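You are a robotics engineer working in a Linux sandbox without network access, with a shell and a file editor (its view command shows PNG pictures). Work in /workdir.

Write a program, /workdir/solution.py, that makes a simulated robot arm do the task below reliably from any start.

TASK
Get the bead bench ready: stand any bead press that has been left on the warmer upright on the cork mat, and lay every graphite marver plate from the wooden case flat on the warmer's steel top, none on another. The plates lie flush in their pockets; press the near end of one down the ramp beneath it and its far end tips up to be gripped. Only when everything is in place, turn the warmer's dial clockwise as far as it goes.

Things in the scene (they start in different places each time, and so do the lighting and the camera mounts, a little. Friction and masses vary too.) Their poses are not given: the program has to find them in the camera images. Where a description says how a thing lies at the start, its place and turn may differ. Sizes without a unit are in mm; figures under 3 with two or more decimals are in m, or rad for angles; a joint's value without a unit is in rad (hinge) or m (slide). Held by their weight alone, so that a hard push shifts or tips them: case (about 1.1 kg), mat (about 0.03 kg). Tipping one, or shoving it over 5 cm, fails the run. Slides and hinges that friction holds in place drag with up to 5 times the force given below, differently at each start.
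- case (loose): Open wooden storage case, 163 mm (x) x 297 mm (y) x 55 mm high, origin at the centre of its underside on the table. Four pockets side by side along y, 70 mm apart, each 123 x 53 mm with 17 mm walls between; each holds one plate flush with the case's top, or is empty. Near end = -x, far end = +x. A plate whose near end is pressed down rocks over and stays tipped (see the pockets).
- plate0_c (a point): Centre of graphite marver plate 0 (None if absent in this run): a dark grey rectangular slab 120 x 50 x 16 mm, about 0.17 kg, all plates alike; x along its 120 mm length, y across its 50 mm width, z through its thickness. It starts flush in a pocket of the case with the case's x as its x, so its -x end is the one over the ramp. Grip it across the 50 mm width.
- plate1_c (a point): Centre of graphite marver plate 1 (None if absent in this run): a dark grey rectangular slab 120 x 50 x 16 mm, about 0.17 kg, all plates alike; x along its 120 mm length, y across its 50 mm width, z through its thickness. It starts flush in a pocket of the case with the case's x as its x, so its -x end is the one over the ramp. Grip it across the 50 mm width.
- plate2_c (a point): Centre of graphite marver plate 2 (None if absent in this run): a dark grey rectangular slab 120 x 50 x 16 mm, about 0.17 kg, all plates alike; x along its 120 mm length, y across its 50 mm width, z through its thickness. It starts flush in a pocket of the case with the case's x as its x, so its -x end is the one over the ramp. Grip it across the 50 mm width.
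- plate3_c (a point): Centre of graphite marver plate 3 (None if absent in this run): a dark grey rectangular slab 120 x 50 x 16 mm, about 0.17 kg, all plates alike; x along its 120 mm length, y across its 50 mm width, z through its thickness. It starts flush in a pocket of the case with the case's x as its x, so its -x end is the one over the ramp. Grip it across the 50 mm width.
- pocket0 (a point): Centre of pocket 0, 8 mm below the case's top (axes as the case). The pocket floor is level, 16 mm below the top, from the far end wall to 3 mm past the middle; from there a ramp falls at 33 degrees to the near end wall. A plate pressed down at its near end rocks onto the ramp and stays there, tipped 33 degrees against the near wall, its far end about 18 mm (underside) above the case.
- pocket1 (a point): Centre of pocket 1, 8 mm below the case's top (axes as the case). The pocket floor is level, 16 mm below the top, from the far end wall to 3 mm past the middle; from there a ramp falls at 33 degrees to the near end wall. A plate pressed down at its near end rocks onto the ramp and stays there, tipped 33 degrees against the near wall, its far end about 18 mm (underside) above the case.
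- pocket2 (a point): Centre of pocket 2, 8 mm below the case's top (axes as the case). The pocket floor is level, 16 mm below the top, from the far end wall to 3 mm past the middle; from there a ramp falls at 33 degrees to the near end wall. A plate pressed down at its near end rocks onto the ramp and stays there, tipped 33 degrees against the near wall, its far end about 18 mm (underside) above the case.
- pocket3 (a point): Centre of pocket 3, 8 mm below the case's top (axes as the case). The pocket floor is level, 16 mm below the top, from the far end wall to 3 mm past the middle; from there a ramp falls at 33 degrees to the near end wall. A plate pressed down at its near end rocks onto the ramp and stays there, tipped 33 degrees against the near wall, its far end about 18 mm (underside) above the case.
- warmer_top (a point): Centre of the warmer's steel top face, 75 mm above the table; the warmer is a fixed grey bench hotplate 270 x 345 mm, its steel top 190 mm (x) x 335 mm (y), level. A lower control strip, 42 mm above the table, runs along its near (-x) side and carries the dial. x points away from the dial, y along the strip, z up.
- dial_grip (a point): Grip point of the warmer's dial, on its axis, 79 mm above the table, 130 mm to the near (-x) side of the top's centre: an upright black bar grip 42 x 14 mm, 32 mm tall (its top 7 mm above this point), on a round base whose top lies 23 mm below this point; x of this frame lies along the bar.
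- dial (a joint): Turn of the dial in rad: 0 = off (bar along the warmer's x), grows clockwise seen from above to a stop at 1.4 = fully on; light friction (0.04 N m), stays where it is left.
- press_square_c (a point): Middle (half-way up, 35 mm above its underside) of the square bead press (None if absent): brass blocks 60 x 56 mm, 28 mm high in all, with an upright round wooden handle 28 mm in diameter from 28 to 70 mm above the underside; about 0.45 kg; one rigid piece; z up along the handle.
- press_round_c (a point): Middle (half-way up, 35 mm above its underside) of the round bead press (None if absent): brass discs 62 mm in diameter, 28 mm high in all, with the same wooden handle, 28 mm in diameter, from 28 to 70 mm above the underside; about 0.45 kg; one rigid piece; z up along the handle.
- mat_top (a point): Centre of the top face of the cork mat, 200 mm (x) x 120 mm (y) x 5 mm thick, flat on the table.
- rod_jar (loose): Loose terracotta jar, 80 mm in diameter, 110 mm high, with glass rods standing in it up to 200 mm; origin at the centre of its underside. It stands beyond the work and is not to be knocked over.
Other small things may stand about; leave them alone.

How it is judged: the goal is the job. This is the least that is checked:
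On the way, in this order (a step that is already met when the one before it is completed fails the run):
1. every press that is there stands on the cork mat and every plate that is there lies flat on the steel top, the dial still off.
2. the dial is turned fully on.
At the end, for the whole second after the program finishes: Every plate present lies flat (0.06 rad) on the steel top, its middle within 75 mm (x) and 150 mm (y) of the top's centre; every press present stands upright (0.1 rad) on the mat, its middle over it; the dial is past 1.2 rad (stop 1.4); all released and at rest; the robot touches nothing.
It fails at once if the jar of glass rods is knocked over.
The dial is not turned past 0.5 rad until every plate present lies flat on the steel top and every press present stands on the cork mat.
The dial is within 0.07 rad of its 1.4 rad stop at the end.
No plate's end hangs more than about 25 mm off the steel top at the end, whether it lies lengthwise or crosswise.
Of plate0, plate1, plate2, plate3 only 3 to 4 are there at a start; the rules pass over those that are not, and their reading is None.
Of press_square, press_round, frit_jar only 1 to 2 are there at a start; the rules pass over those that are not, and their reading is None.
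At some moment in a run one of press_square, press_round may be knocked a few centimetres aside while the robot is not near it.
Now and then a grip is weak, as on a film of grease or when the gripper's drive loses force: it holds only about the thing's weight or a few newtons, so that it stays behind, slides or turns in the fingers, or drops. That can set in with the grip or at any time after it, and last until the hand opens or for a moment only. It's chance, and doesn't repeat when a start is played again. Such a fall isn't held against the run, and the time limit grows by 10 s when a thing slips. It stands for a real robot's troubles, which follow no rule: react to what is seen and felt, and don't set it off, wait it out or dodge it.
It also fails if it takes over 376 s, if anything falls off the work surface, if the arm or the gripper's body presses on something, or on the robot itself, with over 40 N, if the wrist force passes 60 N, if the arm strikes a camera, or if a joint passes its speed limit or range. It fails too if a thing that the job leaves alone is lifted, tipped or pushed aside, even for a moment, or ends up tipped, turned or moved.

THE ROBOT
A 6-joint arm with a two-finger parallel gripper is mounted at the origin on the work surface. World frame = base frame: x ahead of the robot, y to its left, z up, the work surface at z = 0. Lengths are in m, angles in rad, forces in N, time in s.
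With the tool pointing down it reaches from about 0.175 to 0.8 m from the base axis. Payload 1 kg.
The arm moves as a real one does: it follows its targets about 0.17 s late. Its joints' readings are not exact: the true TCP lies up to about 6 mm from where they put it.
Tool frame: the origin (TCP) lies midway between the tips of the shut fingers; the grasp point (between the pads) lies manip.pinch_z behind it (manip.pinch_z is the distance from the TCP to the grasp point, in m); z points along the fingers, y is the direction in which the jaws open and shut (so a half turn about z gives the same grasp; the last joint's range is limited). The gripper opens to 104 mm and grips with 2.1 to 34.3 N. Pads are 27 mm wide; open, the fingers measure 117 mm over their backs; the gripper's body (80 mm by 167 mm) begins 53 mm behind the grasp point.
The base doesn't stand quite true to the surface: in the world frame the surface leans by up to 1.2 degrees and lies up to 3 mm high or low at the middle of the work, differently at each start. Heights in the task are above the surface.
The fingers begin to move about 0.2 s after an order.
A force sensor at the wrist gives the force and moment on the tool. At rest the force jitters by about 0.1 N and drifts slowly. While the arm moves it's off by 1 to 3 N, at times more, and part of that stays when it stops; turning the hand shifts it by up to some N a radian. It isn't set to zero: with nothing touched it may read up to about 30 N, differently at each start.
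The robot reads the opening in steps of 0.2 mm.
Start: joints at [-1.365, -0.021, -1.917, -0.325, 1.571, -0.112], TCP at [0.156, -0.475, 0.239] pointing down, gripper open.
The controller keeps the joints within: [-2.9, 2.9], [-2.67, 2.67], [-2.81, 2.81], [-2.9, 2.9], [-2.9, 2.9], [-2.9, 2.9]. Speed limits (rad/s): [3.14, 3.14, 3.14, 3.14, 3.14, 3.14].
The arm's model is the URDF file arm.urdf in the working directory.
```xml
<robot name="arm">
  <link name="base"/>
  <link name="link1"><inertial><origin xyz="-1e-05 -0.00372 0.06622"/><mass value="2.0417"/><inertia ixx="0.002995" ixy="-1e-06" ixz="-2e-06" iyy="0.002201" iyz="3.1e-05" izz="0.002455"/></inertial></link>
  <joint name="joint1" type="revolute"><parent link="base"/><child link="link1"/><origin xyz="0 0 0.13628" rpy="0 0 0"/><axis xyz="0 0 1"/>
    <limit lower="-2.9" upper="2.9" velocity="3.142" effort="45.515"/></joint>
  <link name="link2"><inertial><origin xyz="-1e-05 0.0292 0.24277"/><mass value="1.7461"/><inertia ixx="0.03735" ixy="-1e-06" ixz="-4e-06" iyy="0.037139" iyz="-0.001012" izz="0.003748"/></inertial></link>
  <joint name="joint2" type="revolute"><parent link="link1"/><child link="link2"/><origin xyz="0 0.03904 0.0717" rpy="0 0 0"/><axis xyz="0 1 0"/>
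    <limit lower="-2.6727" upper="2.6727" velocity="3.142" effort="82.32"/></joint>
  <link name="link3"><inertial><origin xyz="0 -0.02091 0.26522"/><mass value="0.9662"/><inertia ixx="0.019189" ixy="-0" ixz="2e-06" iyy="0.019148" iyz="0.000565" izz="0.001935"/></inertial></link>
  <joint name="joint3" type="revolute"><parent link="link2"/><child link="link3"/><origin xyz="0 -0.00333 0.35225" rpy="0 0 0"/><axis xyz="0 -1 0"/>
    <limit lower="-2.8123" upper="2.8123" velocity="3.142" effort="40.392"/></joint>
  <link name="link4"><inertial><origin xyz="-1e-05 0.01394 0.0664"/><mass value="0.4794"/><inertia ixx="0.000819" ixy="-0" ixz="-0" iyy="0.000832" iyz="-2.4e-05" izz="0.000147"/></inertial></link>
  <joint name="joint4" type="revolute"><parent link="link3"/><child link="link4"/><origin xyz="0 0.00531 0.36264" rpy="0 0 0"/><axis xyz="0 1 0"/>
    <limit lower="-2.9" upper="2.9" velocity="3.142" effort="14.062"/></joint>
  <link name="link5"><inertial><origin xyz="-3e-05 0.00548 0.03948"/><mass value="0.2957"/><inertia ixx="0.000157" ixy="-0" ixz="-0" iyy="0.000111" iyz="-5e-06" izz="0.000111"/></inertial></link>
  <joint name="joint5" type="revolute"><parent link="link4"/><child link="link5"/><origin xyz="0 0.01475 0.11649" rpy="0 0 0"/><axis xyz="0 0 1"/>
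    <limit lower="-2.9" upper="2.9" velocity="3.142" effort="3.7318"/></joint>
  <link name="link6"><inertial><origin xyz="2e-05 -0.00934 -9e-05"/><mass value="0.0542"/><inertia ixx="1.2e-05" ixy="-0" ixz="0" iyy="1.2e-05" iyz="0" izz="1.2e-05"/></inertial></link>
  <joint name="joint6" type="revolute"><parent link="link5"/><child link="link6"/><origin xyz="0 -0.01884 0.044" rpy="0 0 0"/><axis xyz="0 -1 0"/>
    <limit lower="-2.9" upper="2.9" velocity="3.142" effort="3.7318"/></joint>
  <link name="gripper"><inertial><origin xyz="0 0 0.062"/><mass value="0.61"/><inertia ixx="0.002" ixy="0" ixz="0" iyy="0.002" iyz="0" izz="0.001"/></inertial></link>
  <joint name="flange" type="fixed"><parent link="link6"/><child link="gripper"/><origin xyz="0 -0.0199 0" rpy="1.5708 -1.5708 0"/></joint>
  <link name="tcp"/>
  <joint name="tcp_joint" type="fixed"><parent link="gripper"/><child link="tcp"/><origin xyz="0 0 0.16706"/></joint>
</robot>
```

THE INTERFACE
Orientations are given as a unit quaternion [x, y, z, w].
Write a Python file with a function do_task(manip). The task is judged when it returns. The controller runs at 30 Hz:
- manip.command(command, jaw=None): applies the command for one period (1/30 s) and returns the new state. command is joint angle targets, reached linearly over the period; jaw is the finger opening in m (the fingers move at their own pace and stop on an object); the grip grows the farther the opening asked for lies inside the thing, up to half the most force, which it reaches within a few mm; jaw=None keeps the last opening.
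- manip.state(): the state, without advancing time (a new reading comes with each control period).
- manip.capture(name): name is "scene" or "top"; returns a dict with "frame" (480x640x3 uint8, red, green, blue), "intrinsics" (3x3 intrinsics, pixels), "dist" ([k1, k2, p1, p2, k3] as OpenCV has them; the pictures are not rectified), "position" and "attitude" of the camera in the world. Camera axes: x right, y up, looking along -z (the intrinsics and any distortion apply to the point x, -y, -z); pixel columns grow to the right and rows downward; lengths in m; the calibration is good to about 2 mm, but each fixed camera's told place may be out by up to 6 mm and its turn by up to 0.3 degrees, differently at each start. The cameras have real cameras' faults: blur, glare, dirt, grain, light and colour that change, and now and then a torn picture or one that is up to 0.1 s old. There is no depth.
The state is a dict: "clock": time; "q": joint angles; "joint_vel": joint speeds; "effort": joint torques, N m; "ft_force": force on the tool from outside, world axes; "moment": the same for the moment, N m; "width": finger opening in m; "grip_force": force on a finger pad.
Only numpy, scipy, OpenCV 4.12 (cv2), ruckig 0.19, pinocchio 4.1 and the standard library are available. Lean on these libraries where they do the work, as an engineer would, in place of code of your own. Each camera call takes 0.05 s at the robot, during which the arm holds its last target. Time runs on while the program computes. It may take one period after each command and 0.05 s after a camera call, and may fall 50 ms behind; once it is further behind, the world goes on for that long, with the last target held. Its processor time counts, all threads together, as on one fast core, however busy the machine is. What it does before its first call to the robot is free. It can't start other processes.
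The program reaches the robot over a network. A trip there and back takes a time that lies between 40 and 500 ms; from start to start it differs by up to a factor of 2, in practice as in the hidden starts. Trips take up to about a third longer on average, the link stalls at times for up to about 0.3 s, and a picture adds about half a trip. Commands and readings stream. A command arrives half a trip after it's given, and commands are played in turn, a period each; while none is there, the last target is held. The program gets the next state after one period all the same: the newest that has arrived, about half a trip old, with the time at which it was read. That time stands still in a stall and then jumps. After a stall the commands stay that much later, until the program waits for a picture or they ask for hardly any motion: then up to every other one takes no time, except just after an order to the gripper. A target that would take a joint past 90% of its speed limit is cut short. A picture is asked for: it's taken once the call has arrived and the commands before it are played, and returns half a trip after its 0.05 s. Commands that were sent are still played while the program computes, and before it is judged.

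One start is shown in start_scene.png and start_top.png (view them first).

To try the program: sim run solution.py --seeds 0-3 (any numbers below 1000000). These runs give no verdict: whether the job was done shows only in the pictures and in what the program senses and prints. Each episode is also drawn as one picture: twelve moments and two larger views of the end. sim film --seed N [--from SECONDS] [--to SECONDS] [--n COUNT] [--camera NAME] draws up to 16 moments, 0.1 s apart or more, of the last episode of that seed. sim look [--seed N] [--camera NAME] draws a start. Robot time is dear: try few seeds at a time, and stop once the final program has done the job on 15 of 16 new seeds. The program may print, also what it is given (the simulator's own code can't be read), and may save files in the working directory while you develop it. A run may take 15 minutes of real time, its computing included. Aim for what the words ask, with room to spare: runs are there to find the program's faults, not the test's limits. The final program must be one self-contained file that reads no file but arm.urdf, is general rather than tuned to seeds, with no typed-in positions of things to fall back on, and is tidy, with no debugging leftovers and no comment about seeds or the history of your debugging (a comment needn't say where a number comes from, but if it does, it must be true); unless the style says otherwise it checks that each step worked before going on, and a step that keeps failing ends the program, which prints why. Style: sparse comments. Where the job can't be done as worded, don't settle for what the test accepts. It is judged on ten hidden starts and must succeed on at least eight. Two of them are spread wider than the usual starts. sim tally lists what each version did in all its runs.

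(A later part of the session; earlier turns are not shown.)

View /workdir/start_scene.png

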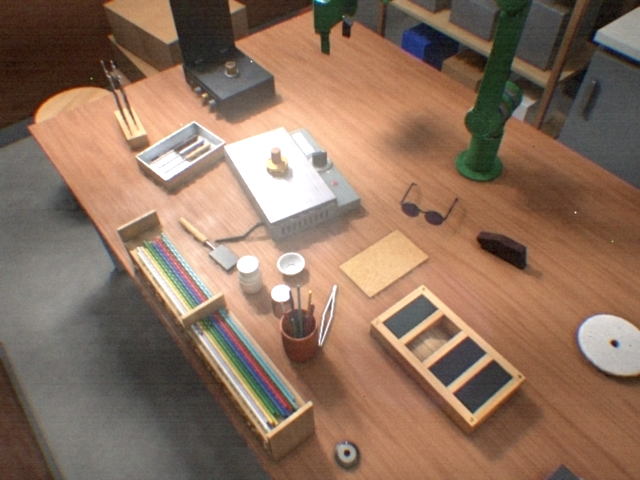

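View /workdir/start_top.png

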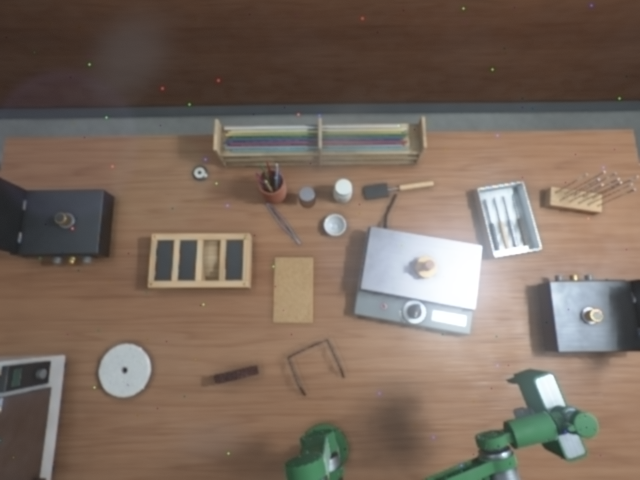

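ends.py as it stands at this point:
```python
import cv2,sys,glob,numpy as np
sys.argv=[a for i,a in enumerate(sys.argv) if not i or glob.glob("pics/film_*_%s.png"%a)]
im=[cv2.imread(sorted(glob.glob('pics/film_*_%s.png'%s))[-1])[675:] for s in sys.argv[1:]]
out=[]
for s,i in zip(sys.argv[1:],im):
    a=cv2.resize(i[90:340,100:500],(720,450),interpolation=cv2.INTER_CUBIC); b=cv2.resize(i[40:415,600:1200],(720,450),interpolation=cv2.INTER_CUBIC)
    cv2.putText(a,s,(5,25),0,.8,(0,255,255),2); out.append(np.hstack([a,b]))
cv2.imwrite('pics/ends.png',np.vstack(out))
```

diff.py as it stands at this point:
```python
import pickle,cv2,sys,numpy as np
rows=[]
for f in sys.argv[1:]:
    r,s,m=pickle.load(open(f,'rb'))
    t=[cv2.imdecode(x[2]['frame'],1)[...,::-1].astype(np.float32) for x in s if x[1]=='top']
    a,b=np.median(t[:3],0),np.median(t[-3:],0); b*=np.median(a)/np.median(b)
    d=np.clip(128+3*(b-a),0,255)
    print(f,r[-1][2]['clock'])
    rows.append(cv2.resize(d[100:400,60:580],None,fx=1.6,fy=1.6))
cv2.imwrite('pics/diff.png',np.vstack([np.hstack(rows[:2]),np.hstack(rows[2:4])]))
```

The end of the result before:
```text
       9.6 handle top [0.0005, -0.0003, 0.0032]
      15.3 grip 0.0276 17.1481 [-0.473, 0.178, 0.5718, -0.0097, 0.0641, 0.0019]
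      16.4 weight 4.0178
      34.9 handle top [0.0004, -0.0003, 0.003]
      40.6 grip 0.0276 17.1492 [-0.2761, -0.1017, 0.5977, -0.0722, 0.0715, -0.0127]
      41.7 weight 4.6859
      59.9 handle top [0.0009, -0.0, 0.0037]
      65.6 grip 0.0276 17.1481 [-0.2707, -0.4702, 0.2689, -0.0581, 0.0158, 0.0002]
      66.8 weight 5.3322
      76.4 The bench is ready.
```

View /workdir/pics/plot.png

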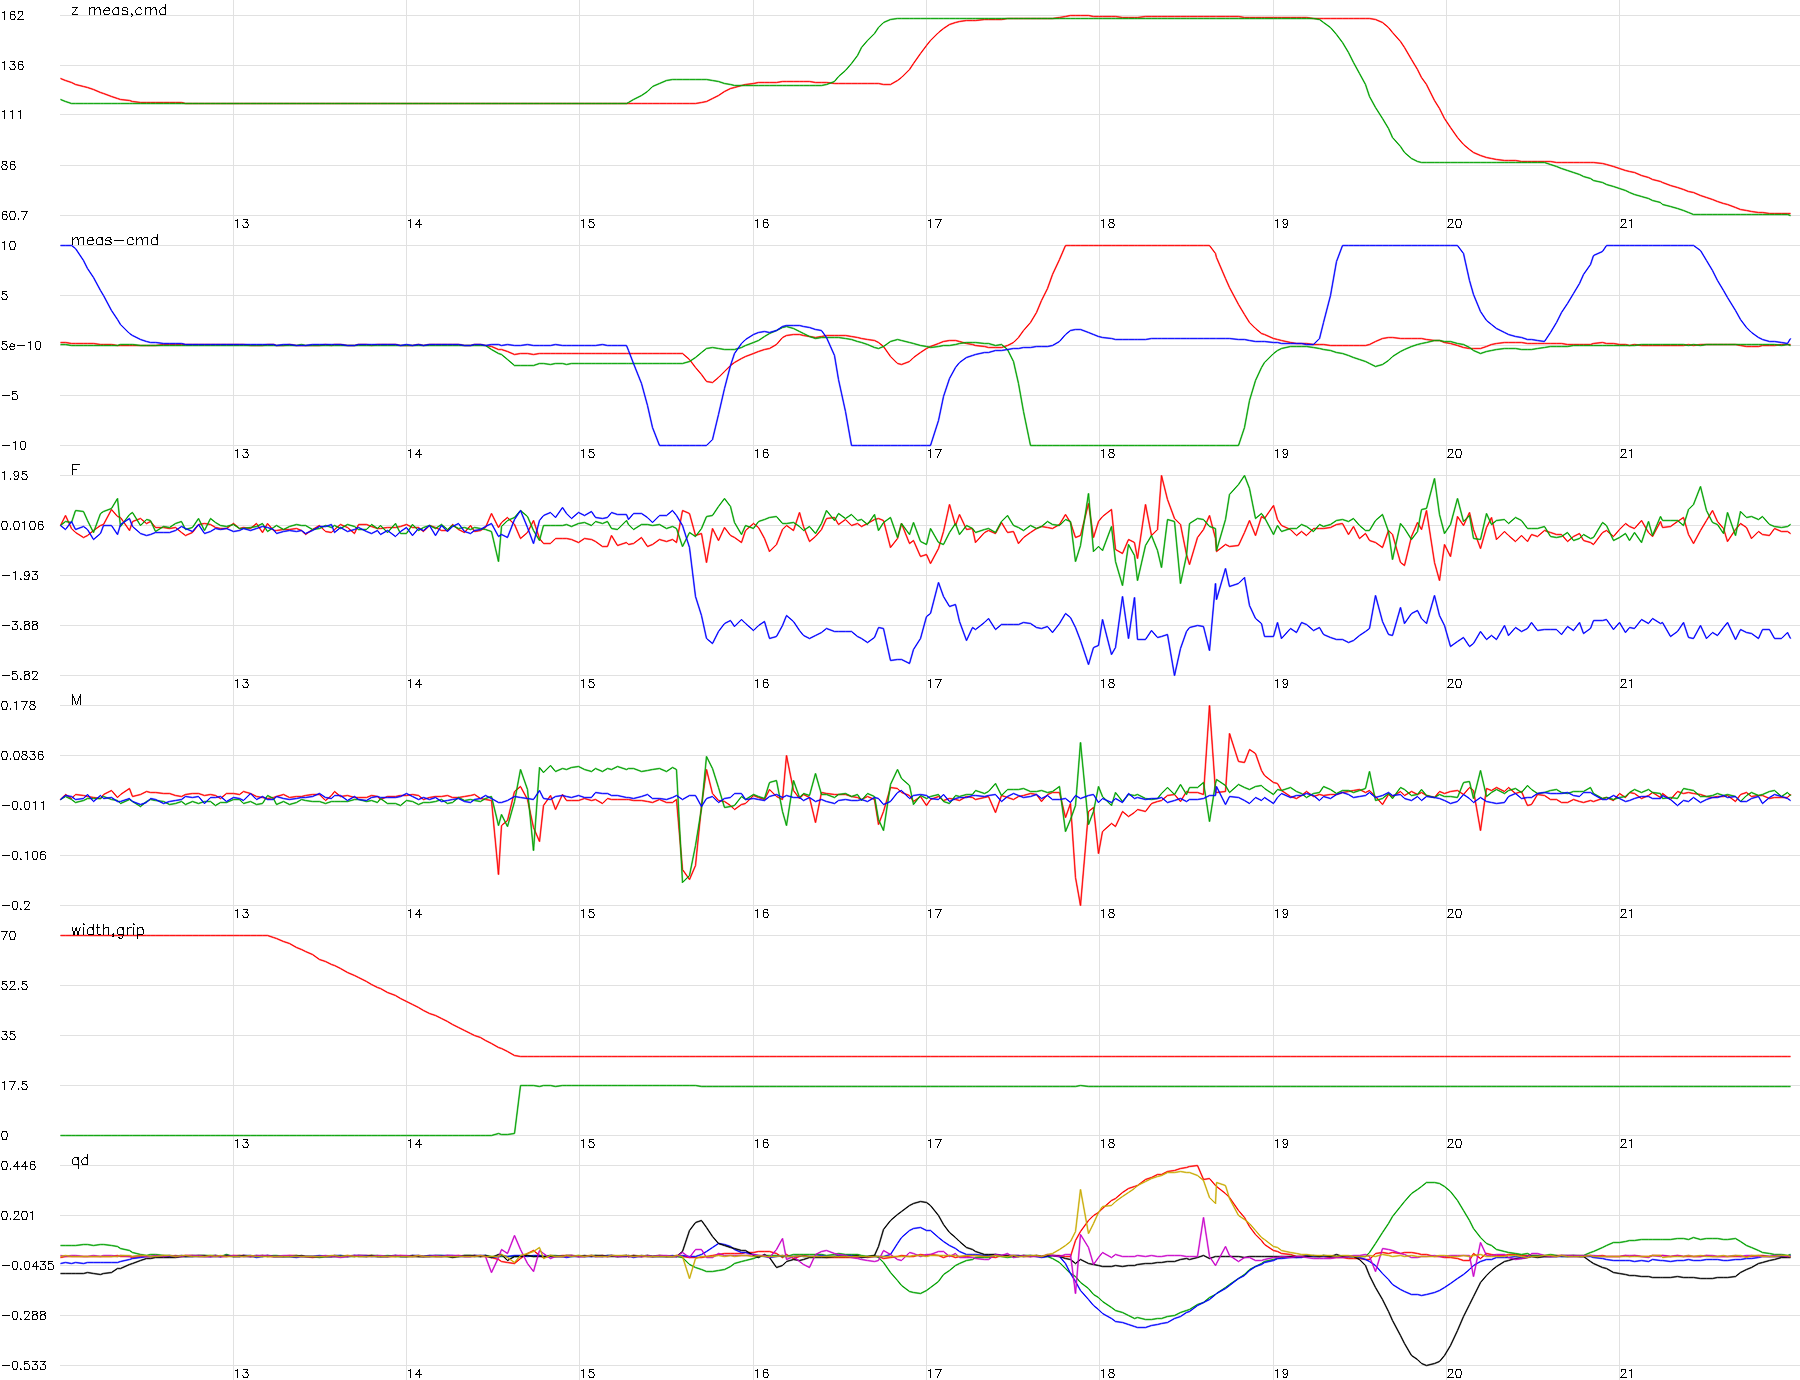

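```bash
cd /workdir && sim run solution.py --seeds 504-507 | grep -v drawn; python ends.py 504 505 506 507; sim tally | grep "as it stands"
```

View /workdir/pics/ends.png

```text
seed 504: ran (148.92 s, 4.38 s of it while the program computed)
  peaks (forces smoothed over 0.04 s; joint_speed as a share of its limit): {'wrist_N': 17.24, 'joint_speed': 0.46}
  printed:
    The bench is ready.
seed 505: ran (170.12 s, 4.63 s of it while the program computed)
  peaks (forces smoothed over 0.04 s; joint_speed as a share of its limit): {'wrist_N': 21.58, 'joint_speed': 0.47}
  printed:
    The bench is ready.
seed 506: ran (148.07 s, 4.45 s of it while the program computed)
  peaks (forces smoothed over 0.04 s; joint_speed as a share of its limit): {'wrist_N': 17.44, 'joint_speed': 0.48}
  printed:
    The bench is ready.
seed 507: ran (228.32 s, 5.42 s of it while the program computed)
  peaks (forces smoothed over 0.04 s; joint_speed as a share of its limit): {'wrist_N': 17.65, 'joint_speed': 0.47}
  printed:
    moving a press: the press did not come up with the hand
    The bench is ready.
4 run
version 23, solution.py as it stands: 8 runs, on seeds 500-507; peak wrist force 22 N, highest fall 0 mm, largest shift of a thing to be left alone 5 mm
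```

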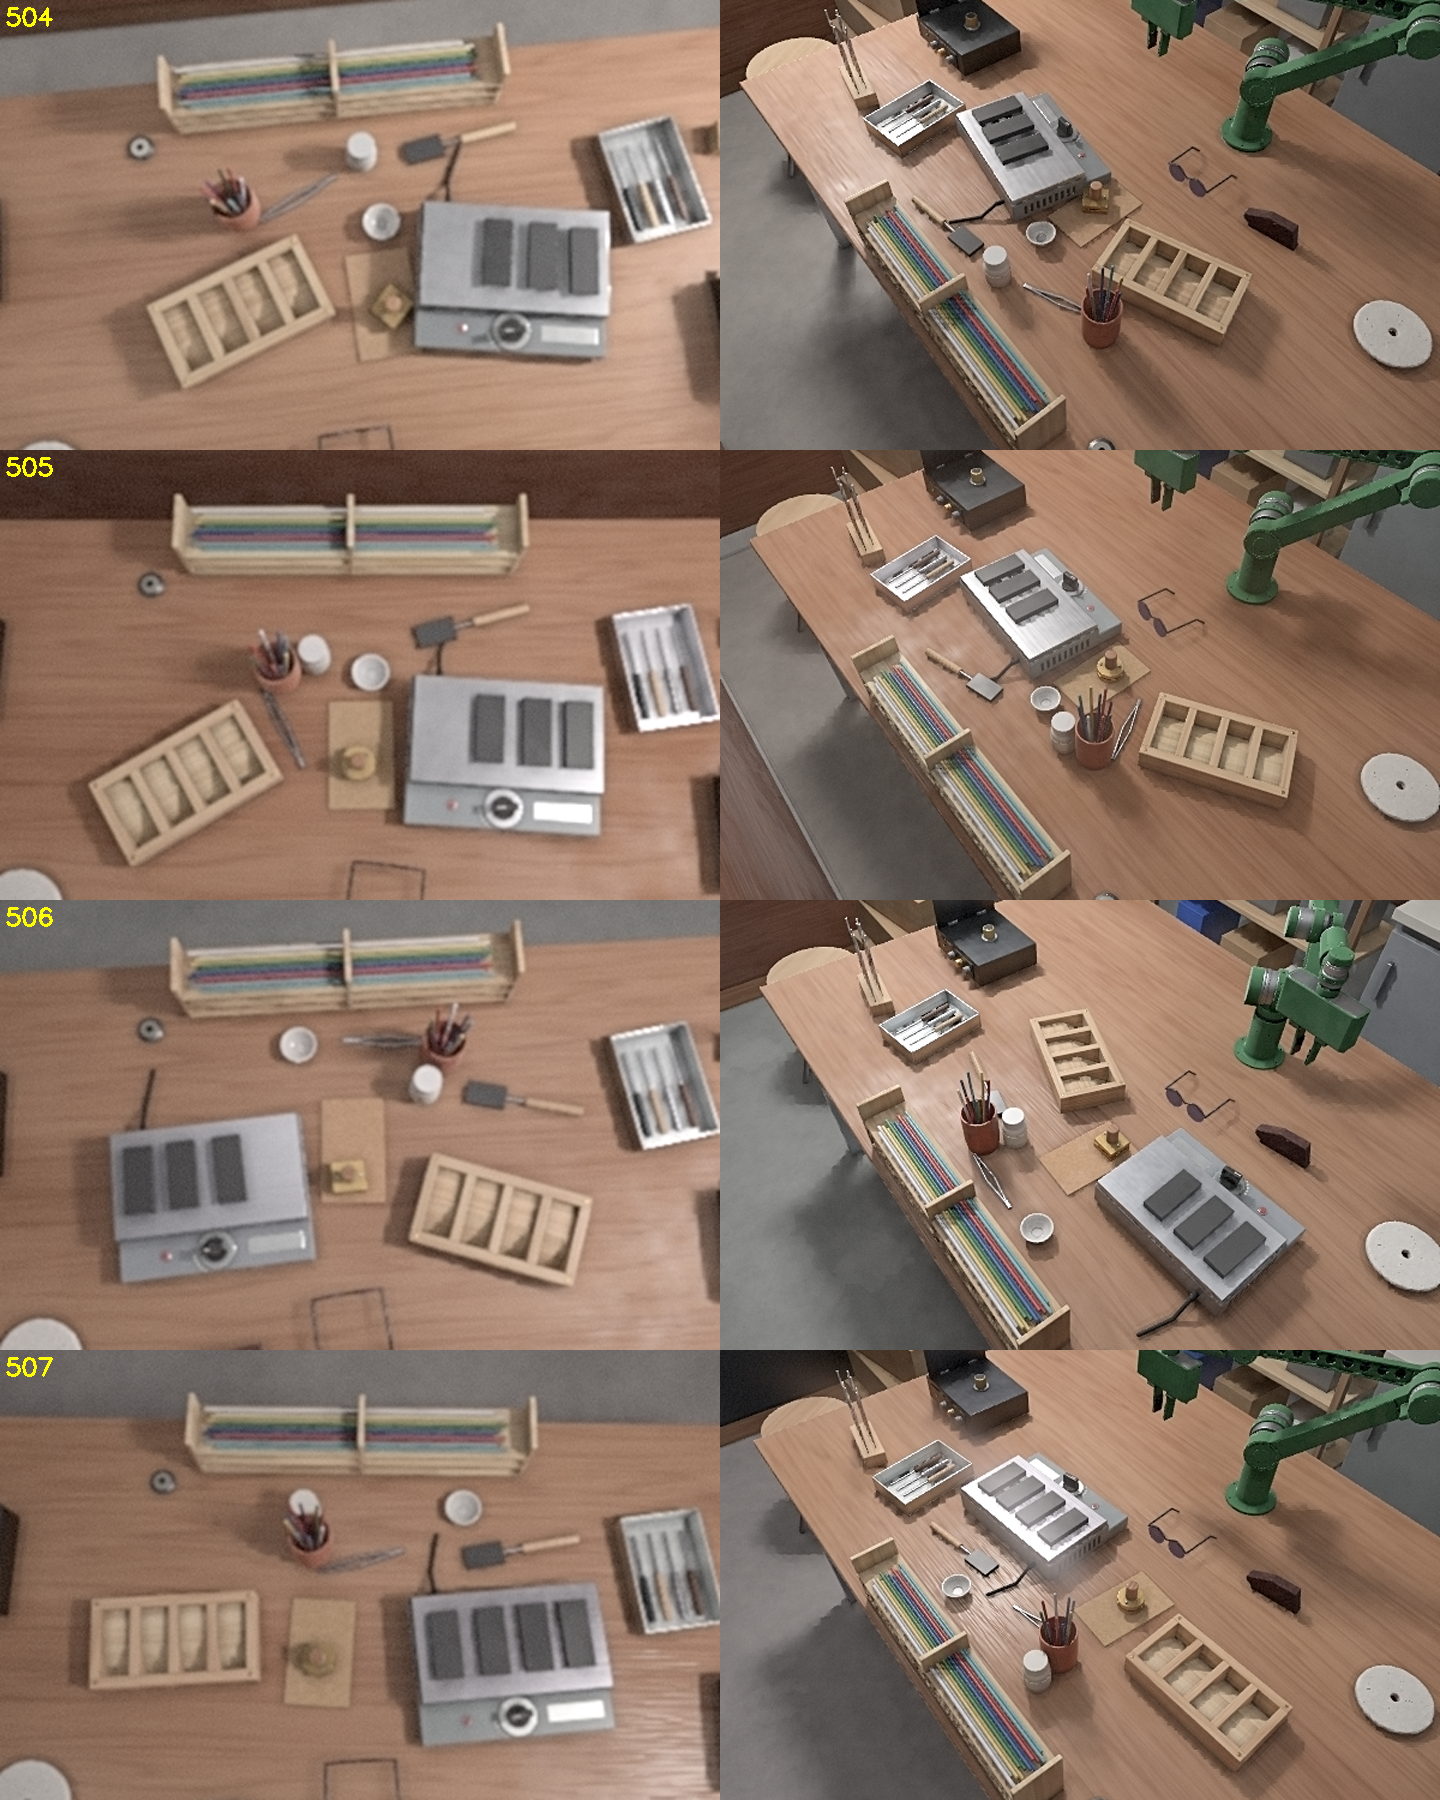

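```bash
cd /workdir && sim run solution.py --seeds 508-511 | grep -v drawn; python ends.py 508 509 510 511; sim tally | grep "as it stands"
```

View /workdir/pics/ends.png

```text
seed 508: ran (171.8 s, 4.63 s of it while the program computed)
  peaks (forces smoothed over 0.04 s; joint_speed as a share of its limit): {'wrist_N': 21.31, 'joint_speed': 0.49}
  printed:
    The bench is ready.
seed 509: ran (145.08 s, 4.08 s of it while the program computed)
  peaks (forces smoothed over 0.04 s; joint_speed as a share of its limit): {'wrist_N': 17.66, 'joint_speed': 0.49}
  printed:
    The bench is ready.
seed 510: ran (175.64 s, 4.67 s of it while the program computed)
  peaks (forces smoothed over 0.04 s; joint_speed as a share of its limit): {'wrist_N': 17.07, 'joint_speed': 0.5}
  printed:
    The bench is ready.
seed 511: ran (169.49 s, 4.59 s of it while the program computed)
  peaks (forces smoothed over 0.04 s; joint_speed as a share of its limit): {'wrist_N': 15.39, 'joint_speed': 0.49}
  printed:
    The bench is ready.
4 run
version 23, solution.py as it stands: 12 runs, on seeds 500-511; peak wrist force 22 N, highest fall 0 mm, largest shift of a thing to be left alone 5 mm
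```

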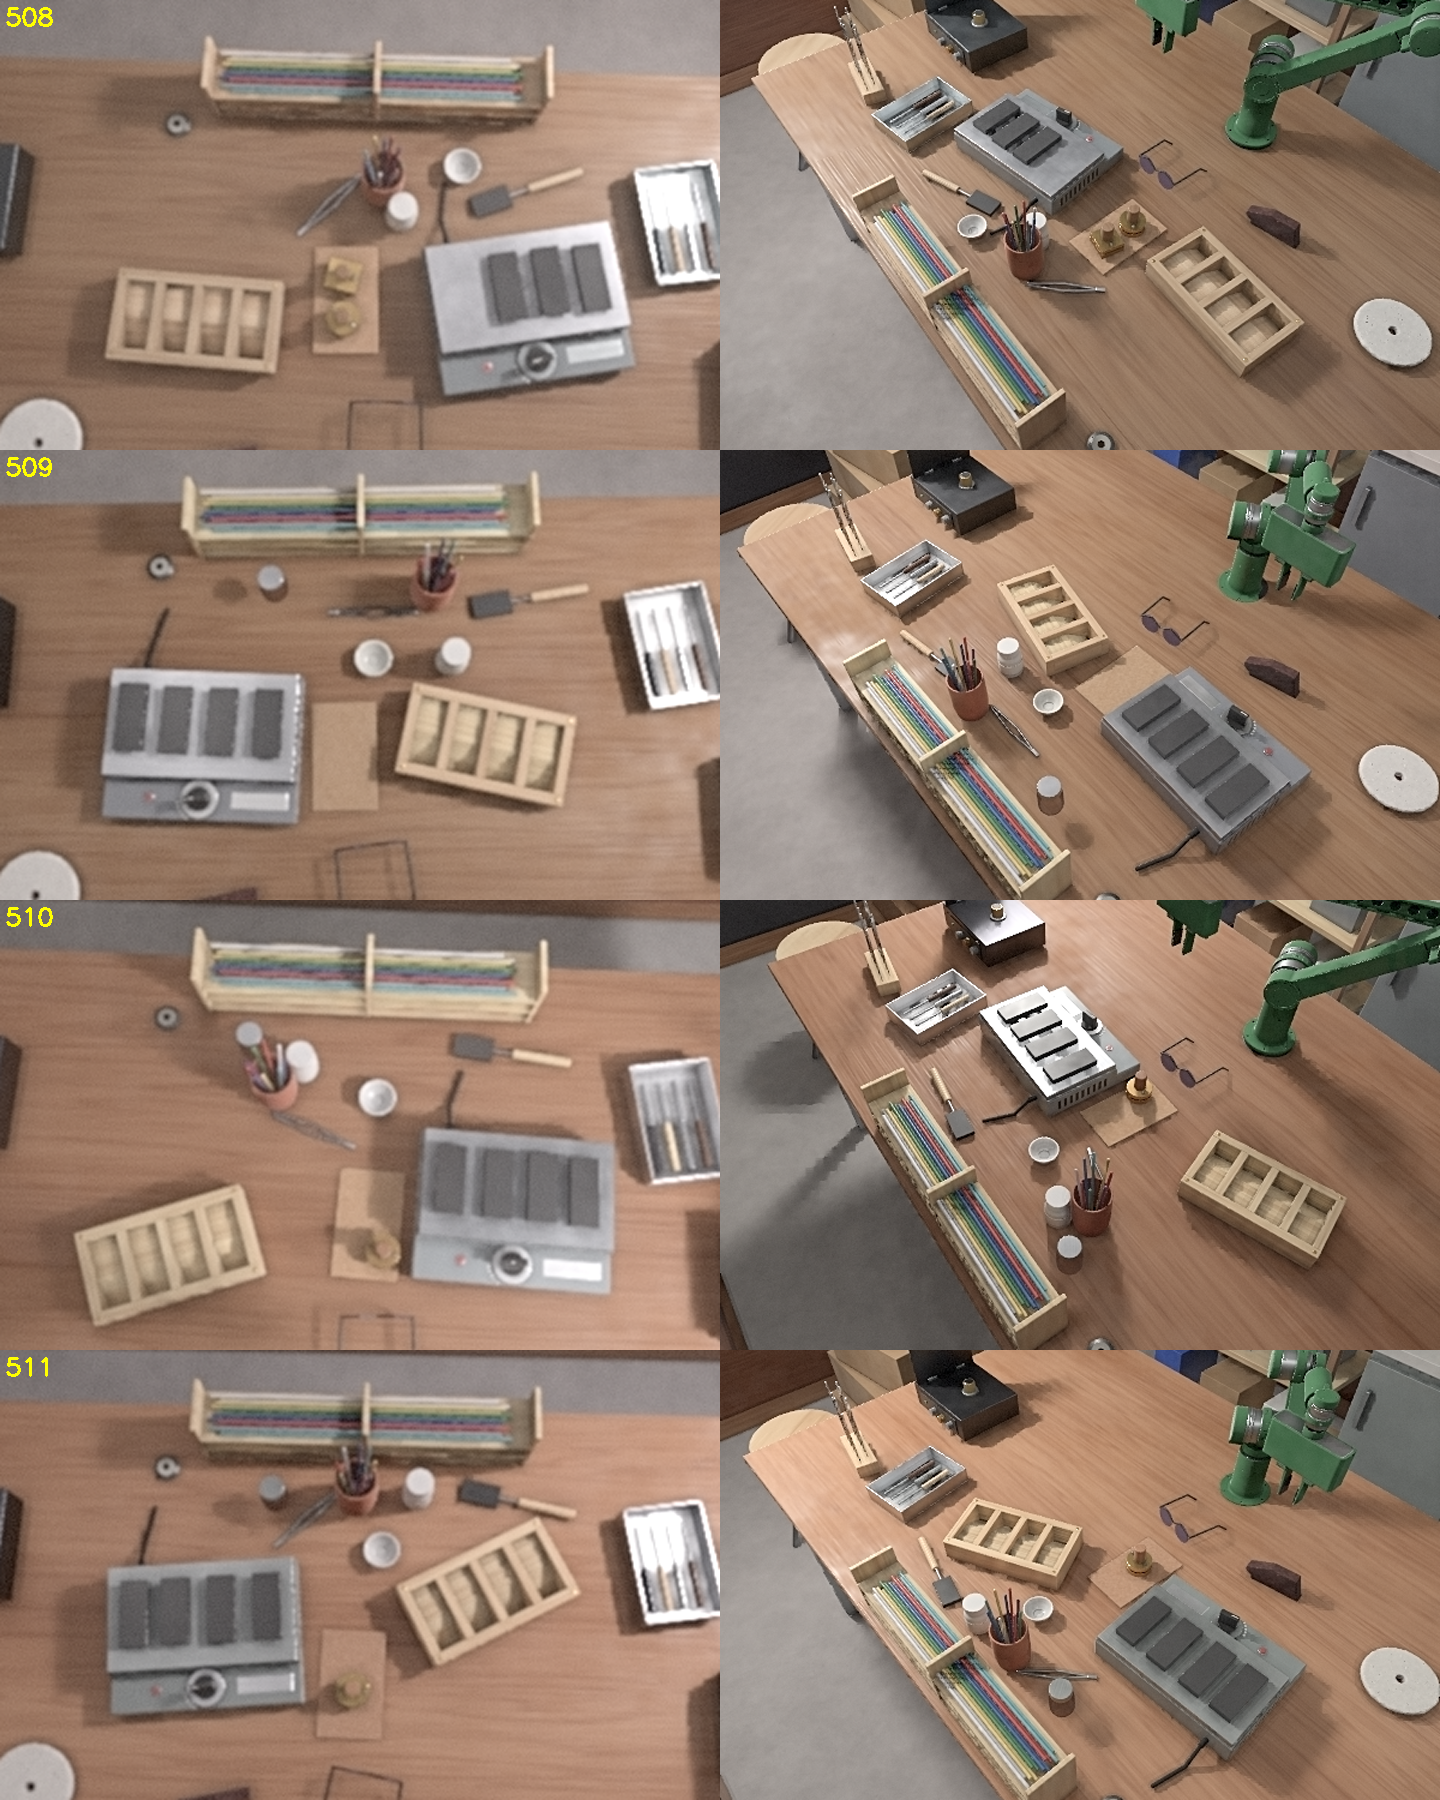

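```bash
cd /workdir && sim run solution.py --seeds 512-515 | grep -v drawn; python ends.py 512 513 514 515; sim tally | grep "as it stands"
```

View /workdir/pics/ends.png

```text
seed 512: ran (179.96 s, 4.66 s of it while the program computed)
  peaks (forces smoothed over 0.04 s; joint_speed as a share of its limit): {'wrist_N': 20.26, 'joint_speed': 0.48}
  printed:
    The bench is ready.
seed 513: ran (117.99 s, 3.88 s of it while the program computed)
  peaks (forces smoothed over 0.04 s; joint_speed as a share of its limit): {'wrist_N': 16.59, 'joint_speed': 0.46}
  printed:
    The bench is ready.
seed 514: ran (145.38 s, 4.22 s of it while the program computed)
  peaks (forces smoothed over 0.04 s; joint_speed as a share of its limit): {'wrist_N': 17.95, 'joint_speed': 0.5}
  printed:
    The bench is ready.
seed 515: ran (175.37 s, 4.56 s of it while the program computed)
  peaks (forces smoothed over 0.04 s; joint_speed as a share of its limit): {'wrist_N': 15.44, 'joint_speed': 0.49}
  printed:
    The bench is ready.
4 run
version 23, solution.py as it stands: 16 runs, on seeds 500-515; peak wrist force 22 N, highest fall 0 mm, largest shift of a thing to be left alone 6 mm
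```

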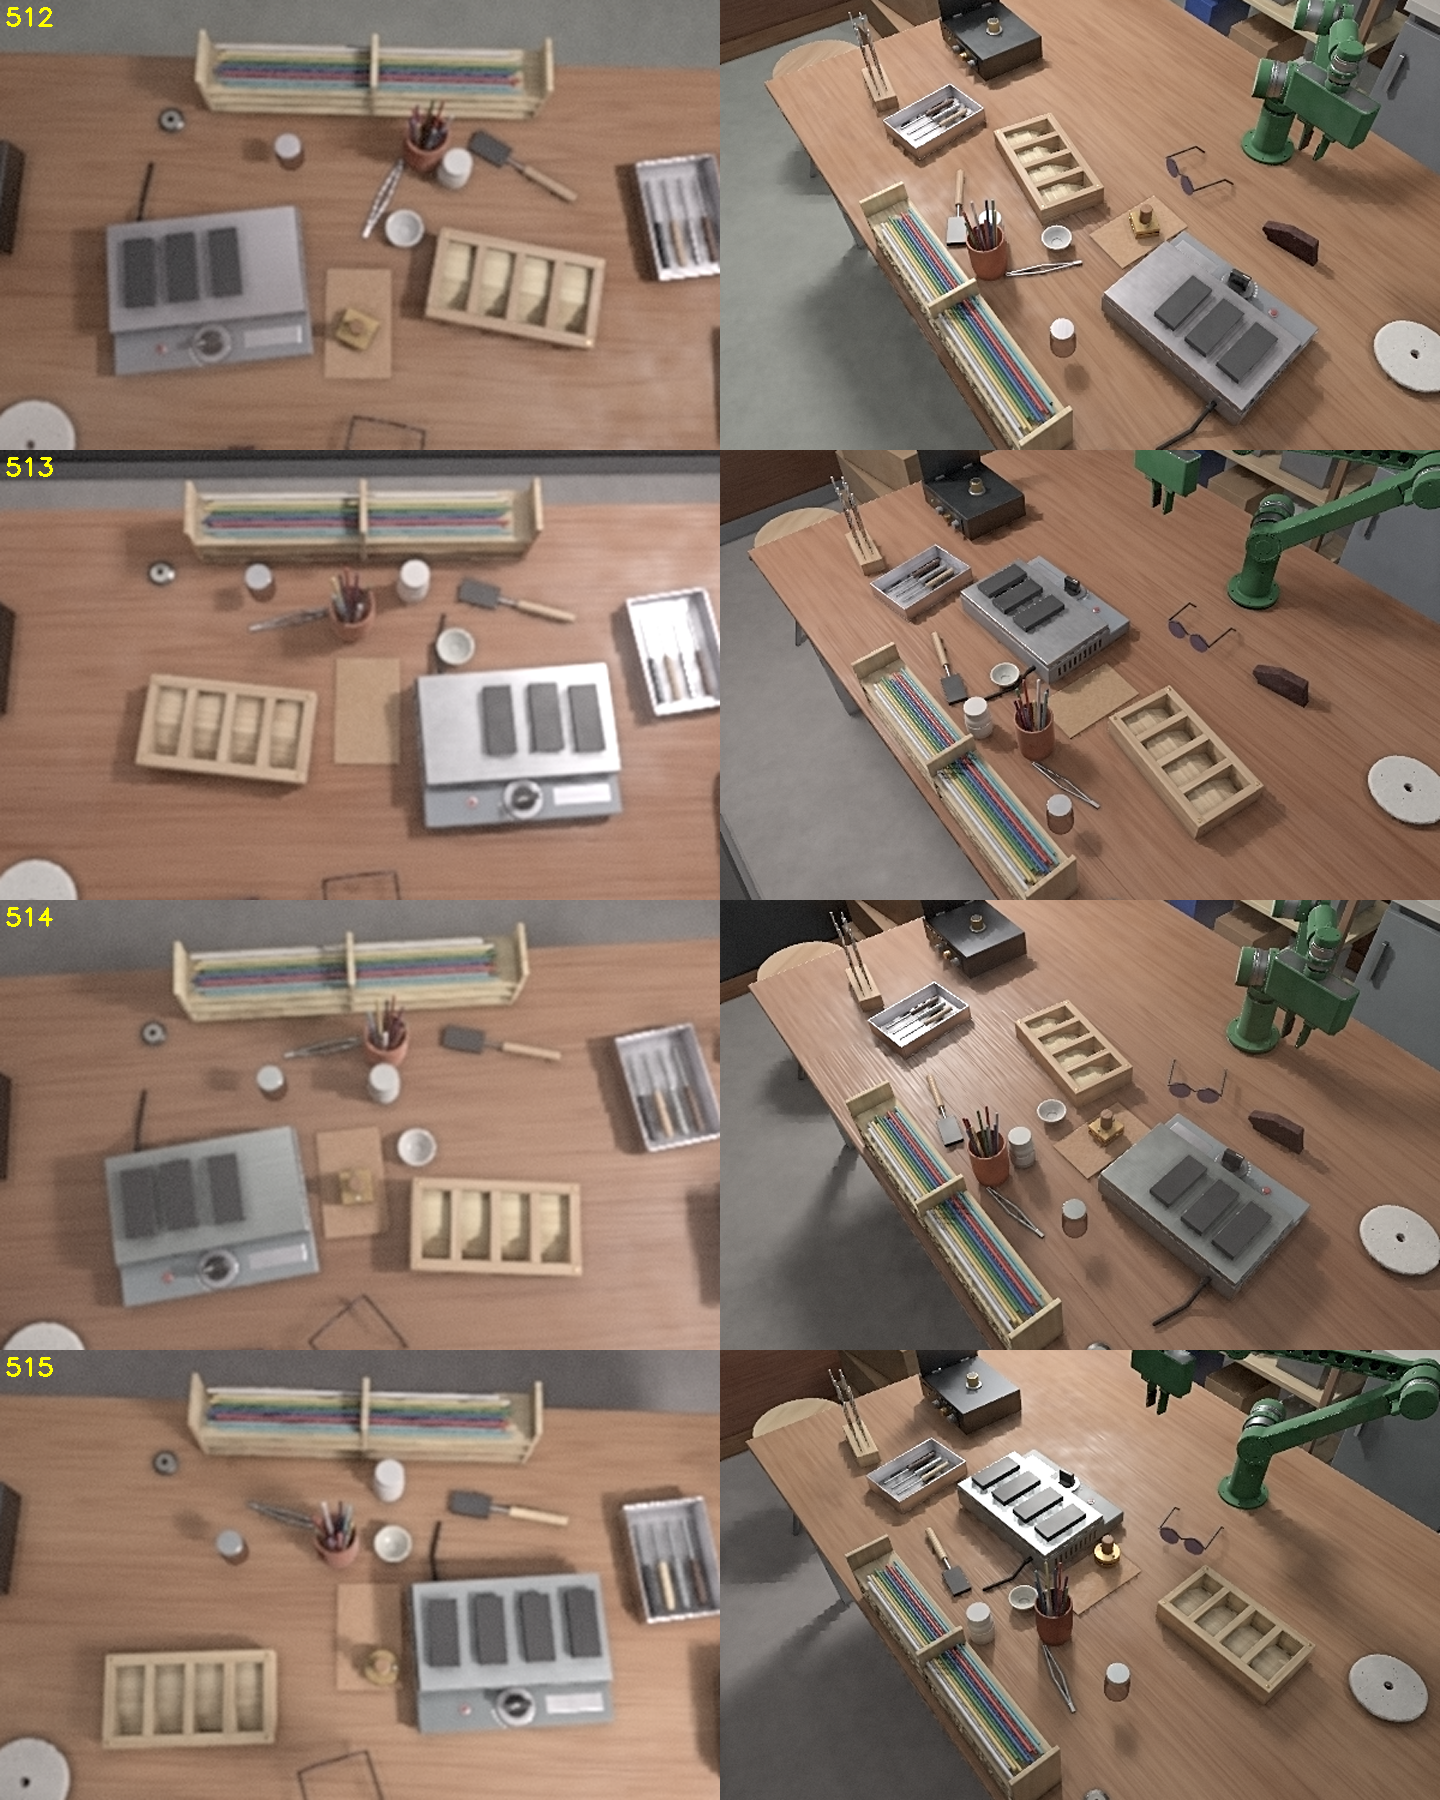

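```bash
cd /workdir && python - <<'E'
import cv2,glob,numpy as np,os
t=[]
for s in range(500,516):
    fs=sorted(glob.glob('pics/film_*_%d.png'%s),key=os.path.getmtime); im=cv2.imread(fs[0]).astype(np.float32)
    a,b=im[:225,:300],im[450:675,900:]
    d=np.uint8(np.clip(128+2.5*(b-a),0,255))[35:205,50:270]
    d=cv2.resize(d,None,fx=2,fy=2,interpolation=cv2.INTER_CUBIC); cv2.putText(d,str(s),(5,330),0,.7,(0,255,255),2); t.append(d)
cv2.imwrite('pics/diff.png',np.vstack([np.hstack(t[i:i+4]) for i in range(0,16,4)]))
E
grep -n "open(\|import \|#" solution.py; wc -l solution.py
```

View /workdir/pics/diff.png

```text
2:from itertools import product
4:import cv2
5:import numpy as np
6:import pinocchio as pin
7:from scipy.optimize import differential_evolution, minimize
8:from scipy.spatial.transform import Rotation
213:    # With an end pocket empty, the pattern also fits one pocket along.
479:    # A tilted plate can shine, so brightness counts in full only against the grey warmer.
565:    # Of the box's equivalent frames, take the one whose z is up and whose x leads away from the robot.
667:            # Commands must not run on while the readings are stalled.
918:        # Carried this high, a sliding press leaves the fingers before it can drag the mat along.
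964:        # The small way back unloads the fingers if the press has stayed on the ground.
1035:        # A tipped plate's upper face meets the level of the case's top 7.7 mm before the pocket's centre.
1199:            # A plate caught in a pocket takes the case with it, so only two short pulls are risked.
1237:        # The bar lags behind the hand by as much as it has prised the fingers apart.
1294 solution.py
```

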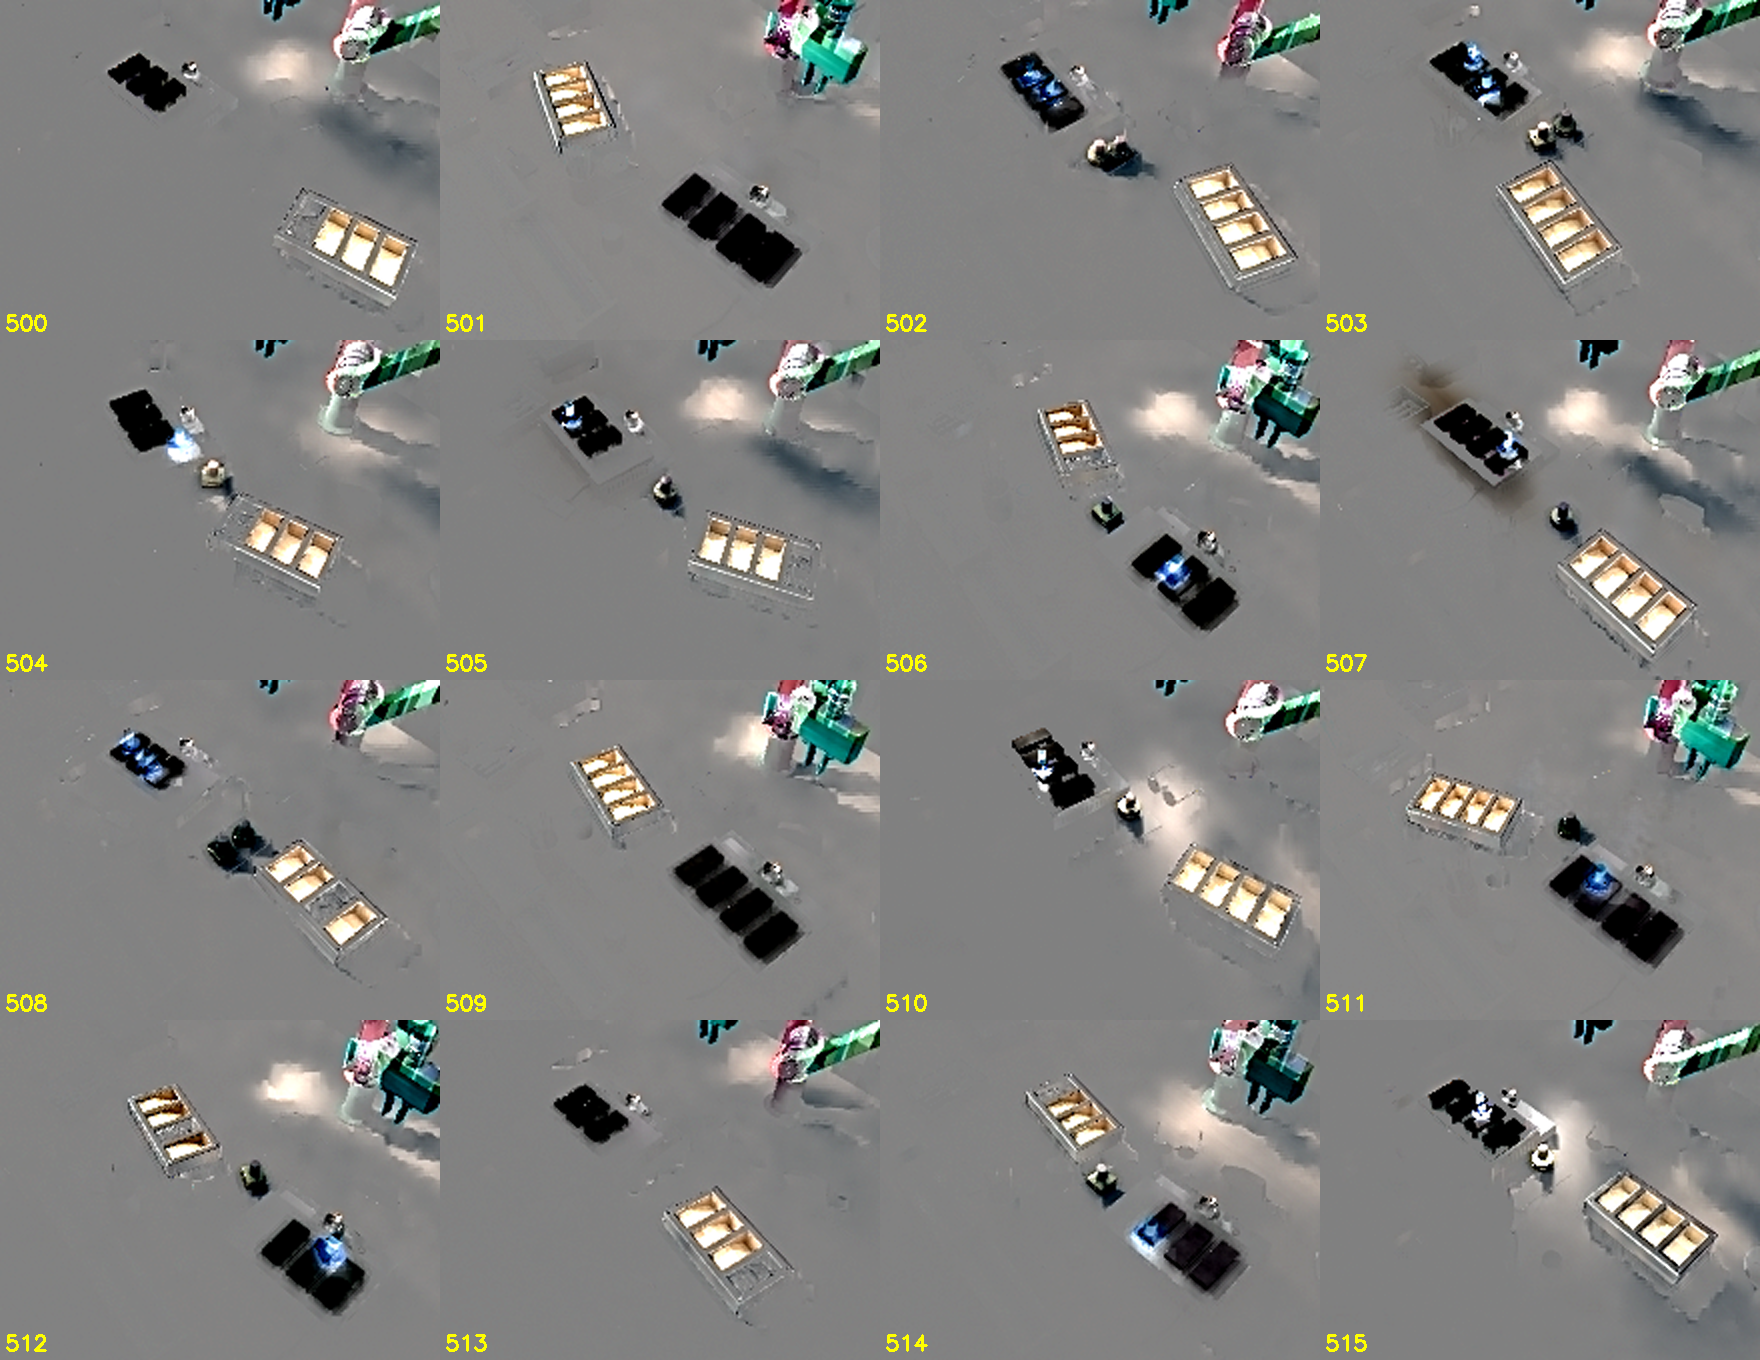

